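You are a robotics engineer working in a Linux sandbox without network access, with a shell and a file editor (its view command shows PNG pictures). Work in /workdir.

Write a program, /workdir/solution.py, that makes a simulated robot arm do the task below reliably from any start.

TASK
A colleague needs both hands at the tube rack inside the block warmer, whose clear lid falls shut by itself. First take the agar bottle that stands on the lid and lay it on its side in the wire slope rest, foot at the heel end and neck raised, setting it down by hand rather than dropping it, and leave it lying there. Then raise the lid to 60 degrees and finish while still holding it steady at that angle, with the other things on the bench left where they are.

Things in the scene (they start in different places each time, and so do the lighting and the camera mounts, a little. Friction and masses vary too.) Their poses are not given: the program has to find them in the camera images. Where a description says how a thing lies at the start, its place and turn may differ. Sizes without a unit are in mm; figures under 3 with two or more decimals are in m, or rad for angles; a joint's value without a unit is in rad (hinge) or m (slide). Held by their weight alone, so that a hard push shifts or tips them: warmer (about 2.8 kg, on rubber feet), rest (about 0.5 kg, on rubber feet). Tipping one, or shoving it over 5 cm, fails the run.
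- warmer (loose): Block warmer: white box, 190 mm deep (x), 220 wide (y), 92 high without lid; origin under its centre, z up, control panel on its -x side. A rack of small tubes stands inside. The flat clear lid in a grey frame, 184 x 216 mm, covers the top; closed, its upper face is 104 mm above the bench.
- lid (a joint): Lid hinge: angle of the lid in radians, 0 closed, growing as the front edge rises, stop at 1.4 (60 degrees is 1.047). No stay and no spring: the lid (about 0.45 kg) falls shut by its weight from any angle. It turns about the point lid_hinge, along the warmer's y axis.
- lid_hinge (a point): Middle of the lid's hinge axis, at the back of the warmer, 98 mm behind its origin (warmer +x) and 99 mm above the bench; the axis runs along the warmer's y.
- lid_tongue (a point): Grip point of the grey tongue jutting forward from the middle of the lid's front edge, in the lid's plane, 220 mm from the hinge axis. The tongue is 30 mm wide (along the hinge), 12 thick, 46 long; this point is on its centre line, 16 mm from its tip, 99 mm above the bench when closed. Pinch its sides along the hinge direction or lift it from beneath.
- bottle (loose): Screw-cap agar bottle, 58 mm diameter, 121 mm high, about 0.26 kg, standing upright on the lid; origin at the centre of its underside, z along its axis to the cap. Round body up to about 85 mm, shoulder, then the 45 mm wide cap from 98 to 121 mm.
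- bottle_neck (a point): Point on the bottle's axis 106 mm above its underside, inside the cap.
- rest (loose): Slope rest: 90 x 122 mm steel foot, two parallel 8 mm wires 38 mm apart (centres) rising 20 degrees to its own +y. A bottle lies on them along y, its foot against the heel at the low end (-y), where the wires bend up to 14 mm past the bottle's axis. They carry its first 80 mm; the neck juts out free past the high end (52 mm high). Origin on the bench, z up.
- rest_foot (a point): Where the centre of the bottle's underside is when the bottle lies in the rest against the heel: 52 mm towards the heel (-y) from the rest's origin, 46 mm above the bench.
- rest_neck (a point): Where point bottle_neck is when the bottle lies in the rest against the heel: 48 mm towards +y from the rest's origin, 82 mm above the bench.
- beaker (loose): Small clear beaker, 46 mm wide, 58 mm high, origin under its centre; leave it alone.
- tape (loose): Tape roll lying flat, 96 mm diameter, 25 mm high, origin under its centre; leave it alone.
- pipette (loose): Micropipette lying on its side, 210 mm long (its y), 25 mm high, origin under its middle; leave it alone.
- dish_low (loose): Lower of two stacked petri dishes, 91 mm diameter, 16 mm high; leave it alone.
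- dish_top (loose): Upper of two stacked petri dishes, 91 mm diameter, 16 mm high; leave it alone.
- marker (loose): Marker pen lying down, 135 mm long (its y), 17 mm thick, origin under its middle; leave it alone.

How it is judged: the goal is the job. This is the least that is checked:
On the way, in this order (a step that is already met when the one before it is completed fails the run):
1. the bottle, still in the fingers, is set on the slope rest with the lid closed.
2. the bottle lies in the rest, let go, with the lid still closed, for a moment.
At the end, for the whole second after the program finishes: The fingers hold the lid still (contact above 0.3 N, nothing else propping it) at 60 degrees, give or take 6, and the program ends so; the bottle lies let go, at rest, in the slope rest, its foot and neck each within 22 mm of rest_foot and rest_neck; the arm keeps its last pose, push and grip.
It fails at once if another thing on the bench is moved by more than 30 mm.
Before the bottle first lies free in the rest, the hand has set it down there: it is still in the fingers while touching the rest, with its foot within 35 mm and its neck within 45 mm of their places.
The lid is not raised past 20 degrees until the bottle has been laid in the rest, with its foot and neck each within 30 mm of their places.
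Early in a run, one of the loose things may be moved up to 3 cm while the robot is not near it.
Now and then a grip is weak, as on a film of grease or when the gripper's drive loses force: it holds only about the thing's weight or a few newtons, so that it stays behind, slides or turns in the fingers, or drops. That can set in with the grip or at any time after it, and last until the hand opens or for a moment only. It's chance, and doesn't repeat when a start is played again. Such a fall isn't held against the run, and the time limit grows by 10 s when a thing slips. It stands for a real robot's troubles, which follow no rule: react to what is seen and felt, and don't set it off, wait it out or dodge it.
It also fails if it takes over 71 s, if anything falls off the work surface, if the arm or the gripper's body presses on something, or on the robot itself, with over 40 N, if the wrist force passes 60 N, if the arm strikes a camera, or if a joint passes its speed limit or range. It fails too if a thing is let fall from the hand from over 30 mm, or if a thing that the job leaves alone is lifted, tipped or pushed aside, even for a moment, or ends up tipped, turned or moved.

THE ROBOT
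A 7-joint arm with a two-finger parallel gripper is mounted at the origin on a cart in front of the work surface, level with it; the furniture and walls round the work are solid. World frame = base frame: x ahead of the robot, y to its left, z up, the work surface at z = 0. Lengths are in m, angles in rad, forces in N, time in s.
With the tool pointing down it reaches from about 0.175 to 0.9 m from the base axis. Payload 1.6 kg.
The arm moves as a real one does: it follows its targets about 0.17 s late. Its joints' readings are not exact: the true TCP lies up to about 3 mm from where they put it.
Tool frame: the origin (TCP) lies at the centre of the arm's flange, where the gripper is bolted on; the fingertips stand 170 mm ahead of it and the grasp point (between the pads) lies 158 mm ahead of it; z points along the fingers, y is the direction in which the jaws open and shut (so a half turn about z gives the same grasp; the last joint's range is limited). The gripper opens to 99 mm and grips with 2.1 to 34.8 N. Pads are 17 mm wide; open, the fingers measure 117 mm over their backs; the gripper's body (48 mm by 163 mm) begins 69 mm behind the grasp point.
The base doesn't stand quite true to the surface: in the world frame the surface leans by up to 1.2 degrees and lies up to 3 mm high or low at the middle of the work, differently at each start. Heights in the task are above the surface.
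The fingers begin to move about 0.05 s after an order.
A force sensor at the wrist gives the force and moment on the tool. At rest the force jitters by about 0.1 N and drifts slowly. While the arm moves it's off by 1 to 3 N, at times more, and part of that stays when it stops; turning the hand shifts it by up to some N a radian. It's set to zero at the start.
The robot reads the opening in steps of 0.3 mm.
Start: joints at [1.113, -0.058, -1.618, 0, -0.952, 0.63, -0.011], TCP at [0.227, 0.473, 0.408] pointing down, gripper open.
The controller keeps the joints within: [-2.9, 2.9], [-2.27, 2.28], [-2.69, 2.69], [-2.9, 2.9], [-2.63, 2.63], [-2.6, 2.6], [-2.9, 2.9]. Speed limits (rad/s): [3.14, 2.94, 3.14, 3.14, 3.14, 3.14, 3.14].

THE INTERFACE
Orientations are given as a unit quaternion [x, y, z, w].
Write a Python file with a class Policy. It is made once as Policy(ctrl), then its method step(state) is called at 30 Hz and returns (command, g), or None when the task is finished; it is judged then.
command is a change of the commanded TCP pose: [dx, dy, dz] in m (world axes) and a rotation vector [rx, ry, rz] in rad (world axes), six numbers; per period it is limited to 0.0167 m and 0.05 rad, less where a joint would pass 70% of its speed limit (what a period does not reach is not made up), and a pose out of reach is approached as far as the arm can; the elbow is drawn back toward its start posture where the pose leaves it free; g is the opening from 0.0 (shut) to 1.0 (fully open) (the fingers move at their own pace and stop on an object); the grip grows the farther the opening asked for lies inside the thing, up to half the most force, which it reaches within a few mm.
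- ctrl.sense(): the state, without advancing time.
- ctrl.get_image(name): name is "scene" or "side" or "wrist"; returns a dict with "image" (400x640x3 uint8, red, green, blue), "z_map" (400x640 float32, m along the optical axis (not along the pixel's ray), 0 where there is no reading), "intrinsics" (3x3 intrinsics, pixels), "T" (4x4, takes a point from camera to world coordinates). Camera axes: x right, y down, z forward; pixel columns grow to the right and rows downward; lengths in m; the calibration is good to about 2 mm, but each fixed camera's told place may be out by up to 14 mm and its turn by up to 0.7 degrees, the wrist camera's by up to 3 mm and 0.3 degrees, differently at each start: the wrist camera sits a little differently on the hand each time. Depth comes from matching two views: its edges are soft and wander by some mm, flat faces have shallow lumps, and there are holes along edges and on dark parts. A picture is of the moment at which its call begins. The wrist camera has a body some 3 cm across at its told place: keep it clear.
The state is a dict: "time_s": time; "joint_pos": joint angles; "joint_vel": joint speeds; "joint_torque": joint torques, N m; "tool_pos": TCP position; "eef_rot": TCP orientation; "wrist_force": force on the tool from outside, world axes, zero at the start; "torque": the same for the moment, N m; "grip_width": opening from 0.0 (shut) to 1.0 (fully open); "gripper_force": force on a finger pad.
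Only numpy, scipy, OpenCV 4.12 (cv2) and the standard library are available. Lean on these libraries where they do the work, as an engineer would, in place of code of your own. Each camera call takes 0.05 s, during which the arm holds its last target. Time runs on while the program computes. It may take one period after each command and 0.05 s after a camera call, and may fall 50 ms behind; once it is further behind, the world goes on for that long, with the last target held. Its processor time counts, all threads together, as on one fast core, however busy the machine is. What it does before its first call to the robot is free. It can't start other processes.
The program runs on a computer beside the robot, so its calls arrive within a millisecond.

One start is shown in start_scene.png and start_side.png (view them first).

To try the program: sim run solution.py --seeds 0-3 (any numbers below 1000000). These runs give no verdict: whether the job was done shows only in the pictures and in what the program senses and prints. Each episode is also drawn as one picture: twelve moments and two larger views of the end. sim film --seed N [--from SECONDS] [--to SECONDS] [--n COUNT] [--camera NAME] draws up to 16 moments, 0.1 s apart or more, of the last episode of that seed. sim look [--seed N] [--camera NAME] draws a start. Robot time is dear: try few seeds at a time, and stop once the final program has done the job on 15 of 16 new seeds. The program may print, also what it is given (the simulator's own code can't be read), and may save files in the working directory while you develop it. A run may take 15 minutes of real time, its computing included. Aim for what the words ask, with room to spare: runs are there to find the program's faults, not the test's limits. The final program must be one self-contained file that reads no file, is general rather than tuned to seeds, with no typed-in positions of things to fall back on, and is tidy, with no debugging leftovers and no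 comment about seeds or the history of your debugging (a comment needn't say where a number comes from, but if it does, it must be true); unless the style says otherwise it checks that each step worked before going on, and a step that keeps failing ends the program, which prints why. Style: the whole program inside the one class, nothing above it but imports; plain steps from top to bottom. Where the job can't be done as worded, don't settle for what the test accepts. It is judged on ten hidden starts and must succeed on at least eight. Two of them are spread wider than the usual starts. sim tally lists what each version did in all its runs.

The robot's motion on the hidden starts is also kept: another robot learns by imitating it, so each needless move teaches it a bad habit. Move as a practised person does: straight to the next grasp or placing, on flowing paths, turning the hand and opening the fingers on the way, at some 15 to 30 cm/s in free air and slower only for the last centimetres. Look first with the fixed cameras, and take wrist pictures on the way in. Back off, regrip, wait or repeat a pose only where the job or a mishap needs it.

View /workdir/start_scene.png

View /workdir/start_side.png

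```bash
cd /workdir; ls -la; sim --help; sim run --help; sim look --help; sim film --help; nproc; python3 -c "import matplotlib; print(matplotlib.__version__)"; python3 -V
```

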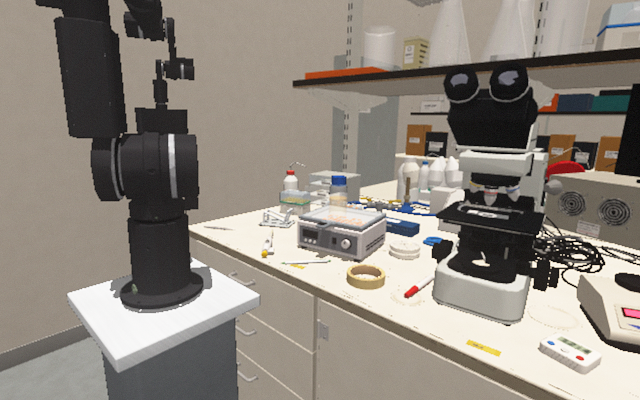

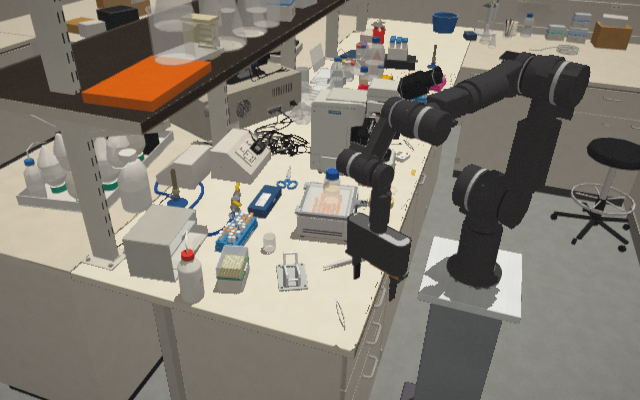

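```text
total 804
drwxr-xr-x  3 agent agent   4096 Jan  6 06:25 .
drwxr-xr-x 23 root  root    4096 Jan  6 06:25 ..
drwxr-xr-x  2 agent agent   4096 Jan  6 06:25 pics
-rw-r--r--  1 agent agent 420789 Jan  1  1970 start_scene.png
-rw-r--r--  1 agent agent 387552 Jan  1  1970 start_side.png
usage: sim [-h] {run,look,film,tally} ...

positional arguments:
  {run,look,film,tally}

options:
  -h, --help            show this help message and exit
usage: sim run [-h] [--seeds SEEDS] [--film] program

positional arguments:
  program

options:
  -h, --help     show this help message and exit
  --seeds SEEDS
  --film
usage: sim look [-h] [--seed SEED] [--camera CAMERA]

options:
  -h, --help       show this help message and exit
  --seed SEED
  --camera CAMERA
usage: sim film [-h] [--seed SEED] [--from START] [--to STOP] [--n N]
                [--camera CAMERA]

options:
  -h, --help       show this help message and exit
  --seed SEED
  --from START
  --to STOP
  --n N
  --camera CAMERA
4
Python 3.13.15
Traceback (most recent call last):
  File "<string>", line 1, in <module>
    import matplotlib; print(matplotlib.__version__)
    ^^^^^^^^^^^^^^^^^
ModuleNotFoundError: No module named 'matplotlib'
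```

```bash
cd /workdir; mkdir -p d; cat > cap.py <<'E'
import numpy as np, pickle, time, os, glob
class Policy:
    def __init__(s,ctrl):
        s.c=ctrl
        d={n:ctrl.get_image(n) for n in('scene','side','wrist')}
        d['st']=ctrl.sense()
        print(d['st'])
        for n in('scene','side','wrist'): print(n,d[n]['intrinsics'],d[n]['T'])
        k=len(glob.glob('/workdir/d/start*'))
        pickle.dump(d,open(f'/workdir/d/start{k}.pkl','wb'))
    def step(s,st): return None
E
sim run cap.py --seeds 0-5; ls d pics; sim look --seed 0 --camera wrist
```

```text
seed 0: ran (1.45 s)
  peaks (forces smoothed over 0.04 s; joint_speed as a share of its limit): {'wrist_N': 0.02, 'joint_speed': 0.0}
  printed:
    {'time_s': 0.15, 'joint_pos': array([ 1.11269388e+00, -5.75966508e-02, -1.61847734e+00,  7.36933918e-05,
           -9.51954505e-01,  6.29820522e-01, -1.12845656e-02]), 'joint_vel': array([-0.00095222,  0.00038371,  0.00025823, -0.00038131,  0.0018119 ,
            0.00209198, -0.00062114]), 'joint_torque': array([-5.10068915e-02, -2.08326809e+01,  2.10548373e+01, -5.64843183e-01,
            1.45265390e+00,  1.30033658e-02, -1.68814770e-02]), 'tool_pos': array([0.22671469, 0.47325657, 0.4080398 ]), 'eef_rot': array([-5.32870775e-01,  8.46196462e-01, -2.46747443e-04, -4.72229584e-04]), 'wrist_force': array([-0.01918137,  0.11235343, -0.08902988]), 'torque': array([ 0.0035027 , -0.01242455, -0.0041431 ]), 'gripper_force': 0.0, 'grip_width': 0.9987086359967715}
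    scene [[339.5570876    0.         318.98894982]
     [  0.         339.5570876  199.93637022]
     [  0.           0.           1.        ]] [[ 0.65891657 -0.18801737  0.7283395  -0.30710407]
     [-0.75078092 -0.10460094  0.65221672 -0.75005838]
     [-0.04644308 -0.9765798  -0.21008314  0.38712686]
     [ 0.          0.          0.          1.        ]]
    side [[519.63481367   0.         318.56097907]
     [  0.         519.63481367 197.19738307]
     [  0.           0.           1.        ]] [[-0.95165273 -0.16007891  0.26216754  0.05984258]
     [-0.30699744  0.52474198 -0.79397634  1.39198817]
     [-0.01047145 -0.83607452 -0.54851595  1.09099833]
     [ 0.          0.          0.          1.        ]]
    wrist [[348.66606973   0.         318.39539366]
     [  0.         348.66606973 204.25282454]
     [  0.           0.           1.        ]] [[ 9.01486829e-01 -4.14032113e-01 -1.26090868e-01  2.54460384e-01]
     [-4.32806298e-01 -8.62686562e-01 -2.61630663e-01  5.46285678e-01]
     [-4.53400817e-04  2.90429519e-01 -9.56896279e-01  3.88715357e-01]
     [ 0.00000000e+00  0.00000000e+00  0.00000000e+00  1.00000000e+00]]
seed 1: ran (1.45 s)
  peaks (forces smoothed over 0.04 s; joint_speed as a share of its limit): {'wrist_N': 0.02, 'joint_speed': 0.0}
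  printed:
    {'time_s': 0.15, 'joint_pos': array([ 1.11270496e+00, -5.72315093e-02, -1.61849160e+00,  8.20972951e-05,
           -9.51975034e-01,  6.29814125e-01, -1.12993222e-02]), 'joint_vel': array([-0.00032289, -0.00079517, -0.00042366,  0.00031935, -0.00142425,
            0.00034279,  0.0004639 ]), 'joint_torque': array([-3.23359548e-01, -1.87437058e+01,  2.11307332e+01, -6.19271073e-01,
            1.52955647e+00, -1.99085516e-02, -2.89215112e-03]), 'tool_pos': array([0.22672526, 0.47329564, 0.40783876]), 'eef_rot': array([-5.32881673e-01,  8.46189453e-01, -3.46129223e-04, -6.42101519e-04]), 'wrist_force': array([ 0.09674016, -0.0081211 , -0.00403159]), 'torque': array([-0.00541386,  0.00622949, -0.01292216]), 'gripper_force': 0.0, 'grip_width': 0.9987086359967715}
    scene [[339.5570876    0.         318.98894982]
     [  0.         339.5570876  199.93637022]
     [  0.           0.           1.        ]] [[ 0.66377569 -0.18309197  0.72517526 -0.28107247]
     [-0.74776526 -0.14200091  0.64860069 -0.7245515 ]
     [-0.01577803 -0.97278624 -0.23116657  0.40180588]
     [ 0.          0.          0.          1.        ]]
    side [[519.63481367   0.         318.56097907]
     [  0.         519.63481367 197.19738307]
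     [  0.           0.           1.        ]] [[-0.95634412 -0.17084752  0.23710133  0.0954934 ]
     [-0.29194768  0.52206306 -0.80138425  1.40941184]
     [ 0.01313267 -0.8356203  -0.54915047  1.10259588]
     [ 0.          0.          0.          1.        ]]
    wrist [[348.66606973   0.         318.39539366]
     [  0.         348.66606973 204.25282454]
     [  0.           0.           1.        ]] [[ 9.01489227e-01 -4.13976750e-01 -1.26255390e-01  2.54474022e-01]
     [-4.32801292e-01 -8.62590488e-01 -2.61955513e-01  5.46319211e-01]
     [-4.63206341e-04  2.90793569e-01 -9.56785705e-01  3.88497218e-01]
     [ 0.00000000e+00  0.00000000e+00  0.00000000e+00  1.00000000e+00]]
seed 2: ran (1.45 s)
  peaks (forces smoothed over 0.04 s; joint_speed as a share of its limit): {'wrist_N': 0.02, 'joint_speed': 0.0}
  printed:
    {'time_s': 0.15, 'joint_pos': array([ 1.11270446e+00, -5.72019383e-02, -1.61770612e+00,  6.41255694e-05,
           -9.51949185e-01,  6.29805650e-01, -1.13057007e-02]), 'joint_vel': array([ 5.26136293e-04,  7.41861989e-05,  7.44448998e-04, -1.72218069e-04,
           -8.77718069e-05, -2.51236830e-04, -1.86704805e-04]), 'joint_torque': array([ 4.28444402e-03, -1.94730114e+01,  2.22950188e+01, -5.69215343e-01,
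            1.44834022e+00,  1.62277316e-02,  1.39156783e-02]), 'tool_pos': array([0.22681435, 0.47346613, 0.40825384]), 'eef_rot': array([-5.32884204e-01,  8.46188107e-01, -1.47026544e-04, -3.00699294e-04]), 'wrist_force': array([-0.07536613,  0.0187733 ,  0.04793618]), 'torque': array([ 0.0038027 , -0.00642271,  0.00127256]), 'gripper_force': 0.0, 'grip_width': 0.9987086359967715}
    scene [[339.5570876    0.         318.98894982]
     [  0.         339.5570876  199.93637022]
     [  0.           0.           1.        ]] [[ 0.66418573 -0.16407867  0.72933909 -0.31583038]
     [-0.74750991 -0.13364691  0.65066691 -0.74491461]
     [-0.00928664 -0.97735188 -0.2114168   0.37923136]
     [ 0.          0.          0.          1.        ]]
    side [[519.63481367   0.         318.56097907]
     [  0.         519.63481367 197.19738307]
     [  0.           0.           1.        ]] [[-0.9506058  -0.14479664  0.27455882  0.08068867]
     [-0.30847747  0.53900695 -0.78378132  1.3927921 ]
     [-0.03450021 -0.82976228 -0.55704964  1.11047804]
     [ 0.          0.          0.          1.        ]]
    wrist [[348.66606973   0.         318.39539366]
     [  0.         348.66606973 204.25282454]
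     [  0.           0.           1.        ]] [[ 9.01486284e-01 -4.14086530e-01 -1.25915949e-01  2.54571668e-01]
     [-4.32807440e-01 -8.62792732e-01 -2.61278437e-01  5.46494773e-01]
     [-4.47484625e-04  2.90036287e-01 -9.57015544e-01  3.88979551e-01]
     [ 0.00000000e+00  0.00000000e+00  0.00000000e+00  1.00000000e+00]]
seed 3: ran (1.45 s)
  peaks (forces smoothed over 0.04 s; joint_speed as a share of its limit): {'wrist_N': 0.01, 'joint_speed': 0.0}
  printed:
    {'time_s': 0.15, 'joint_pos': array([ 1.11269335e+00, -5.72033961e-02, -1.61848269e+00,  5.99466726e-05,
           -9.51939103e-01,  6.29785153e-01, -1.13084450e-02]), 'joint_vel': array([ 3.46196629e-04,  1.15162216e-04,  8.89354655e-04, -4.91425396e-04,
            2.35888646e-05, -9.42521587e-05,  1.10252966e-04]), 'joint_torque': array([ 3.45286502e-01, -1.94580106e+01,  2.10455104e+01, -5.08615631e-01,
            1.42386616e+00,  3.19595156e-02, -1.32350766e-02]), 'tool_pos': array([0.22674335, 0.47330671, 0.40783181]), 'eef_rot': array([-5.32880530e-01,  8.46190193e-01, -3.43605200e-04, -6.16841419e-04]), 'wrist_force': array([ 0.04895608, -0.05780438, -0.12380698]), 'torque': array([ 0.02562407,  0.01653539, -0.00831986]), 'gripper_force': 0.0, 'grip_width': 0.9987086359967715}
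    scene [[339.5570876    0.         318.98894982]
     [  0.         339.5570876  199.93637022]
     [  0.           0.           1.        ]] [[ 0.68154483 -0.12298895  0.72136701 -0.30996899]
     [-0.73079175 -0.1655124   0.66223037 -0.72829689]
     [ 0.03794817 -0.97850875 -0.20268342  0.374866  ]
     [ 0.          0.          0.          1.        ]]
    side [[519.63481367   0.         318.56097907]
     [  0.         519.63481367 197.19738307]
     [  0.           0.           1.        ]] [[-0.94102541 -0.18588313  0.28269885  0.0372742 ]
     [-0.33831333  0.50731838 -0.79257312  1.40292481]
     [ 0.00390765 -0.84147224 -0.54028623  1.08757126]
     [ 0.          0.          0.          1.        ]]
    wrist [[348.66606973   0.         318.39539366]
     [  0.         348.66606973 204.25282454]
     [  0.           0.           1.        ]] [[ 9.01483153e-01 -4.13994642e-01 -1.26240096e-01  2.54487231e-01]
     [-4.32813960e-01 -8.62587364e-01 -2.61944872e-01  5.46320121e-01]
     [-4.49338183e-04  2.90777365e-01 -9.56790636e-01  3.88492767e-01]
     [ 0.00000000e+00  0.00000000e+00  0.00000000e+00  1.00000000e+00]]
seed 4: ran (1.45 s)
  peaks (forces smoothed over 0.04 s; joint_speed as a share of its limit): {'wrist_N': 0.02, 'joint_speed': 0.0}
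  printed:
    {'time_s': 0.15, 'joint_pos': array([ 1.11271788e+00, -5.72327764e-02, -1.61848743e+00,  7.29173818e-05,
           -9.51951946e-01,  6.29815655e-01, -1.13092292e-02]), 'joint_vel': array([ 0.0012531 , -0.00025138,  0.00078926,  0.00039121,  0.00059148,
           -0.0001166 ,  0.00041548]), 'joint_torque': array([-2.15455207e-01, -1.87447179e+01,  2.11245635e+01, -5.88817032e-01,
            1.52382621e+00, -8.61337120e-03,  1.96792779e-03]), 'tool_pos': array([0.22672376, 0.47330303, 0.40784356]), 'eef_rot': array([-5.32891295e-01,  8.46183406e-01, -3.42978172e-04, -6.28197127e-04]), 'wrist_force': array([ 0.08770737, -0.0326573 ,  0.15506052]), 'torque': array([-0.02209752,  0.00903209, -0.01378498]), 'gripper_force': 0.0, 'grip_width': 0.9987086359967715}
    scene [[339.5570876    0.         318.98894982]
     [  0.         339.5570876  199.93637022]
     [  0.           0.           1.        ]] [[ 0.66175789 -0.19765944  0.7231924  -0.29167287]
     [-0.74971206 -0.17075443  0.63935495 -0.7161908 ]
     [-0.00288624 -0.96528424 -0.26118576  0.43168084]
     [ 0.          0.          0.          1.        ]]
    side [[519.63481367   0.         318.56097907]
     [  0.         519.63481367 197.19738307]
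     [  0.           0.           1.        ]] [[-0.94120456 -0.21193315  0.26309374  0.07884615]
     [-0.33570757  0.49941423 -0.79867756  1.41060263]
     [ 0.03787349 -0.84004152 -0.54119852  1.10113059]
     [ 0.          0.          0.          1.        ]]
    wrist [[348.66606973   0.         318.39539366]
     [  0.         348.66606973 204.25282454]
     [  0.           0.           1.        ]] [[ 9.01488256e-01 -4.13979568e-01 -1.26253087e-01  2.54476018e-01]
     [-4.32803319e-01 -8.62589289e-01 -2.61956114e-01  5.46319178e-01]
     [-4.60082000e-04  2.90793115e-01 -9.56785845e-01  3.88497271e-01]
     [ 0.00000000e+00  0.00000000e+00  0.00000000e+00  1.00000000e+00]]
seed 5: ran (1.45 s)
  peaks (forces smoothed over 0.04 s; joint_speed as a share of its limit): {'wrist_N': 0.01, 'joint_speed': 0.0}
  printed:
    {'time_s': 0.15, 'joint_pos': array([ 1.11270726e+00, -5.72234047e-02, -1.61848962e+00,  6.39543624e-05,
           -9.51937006e-01,  6.29776592e-01, -1.13079861e-02]), 'joint_vel': array([ 0.00017481,  0.00101826,  0.00176481, -0.0001596 , -0.00159909,
           -0.00067673,  0.00046156]), 'joint_torque': array([-8.26766565e-02, -1.95071558e+01,  2.10399139e+01, -5.98942204e-01,
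            1.43027472e+00,  2.23512098e-02, -1.58650520e-02]), 'tool_pos': array([0.22673478, 0.47330797, 0.40783867]), 'eef_rot': array([-5.32886241e-01,  8.46186606e-01, -3.35689580e-04, -6.07770445e-04]), 'wrist_force': array([-0.15727622, -0.17069718,  0.08992852]), 'torque': array([-0.01373005, -0.00147569,  0.00308336]), 'gripper_force': 0.0, 'grip_width': 0.9987086359967715}
    scene [[339.5570876    0.         318.98894982]
     [  0.         339.5570876  199.93637022]
     [  0.           0.           1.        ]] [[ 0.65726189 -0.16318675  0.73578318 -0.29638126]
     [-0.75320873 -0.10836416  0.64879412 -0.71958035]
     [-0.02614208 -0.98062597 -0.19413732  0.37746209]
     [ 0.          0.          0.          1.        ]]
    side [[519.63481367   0.         318.56097907]
     [  0.         519.63481367 197.19738307]
     [  0.           0.           1.        ]] [[-0.9550892  -0.14737667  0.25706954  0.0842378 ]
     [-0.29520575  0.54835068 -0.7824098   1.37834819]
     [-0.0256553  -0.82315955 -0.56723025  1.11014751]
     [ 0.          0.          0.          1.        ]]
    wrist [[348.66606973   0.         318.39539366]
     [  0.         348.66606973 204.25282454]
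     [  0.           0.           1.        ]] [[ 9.01486837e-01 -4.13985165e-01 -1.26244860e-01  2.54483087e-01]
     [-4.32806275e-01 -8.62592414e-01 -2.61940938e-01  5.46322260e-01]
     [-4.58196182e-04  2.90775875e-01 -9.56791085e-01  3.88494438e-01]
     [ 0.00000000e+00  0.00000000e+00  0.00000000e+00  1.00000000e+00]]
6 run
d:
start0.pkl
start1.pkl
start2.pkl
start3.pkl
start4.pkl
start5.pkl

pics:
picture: /workdir/pics/look_1.png
```

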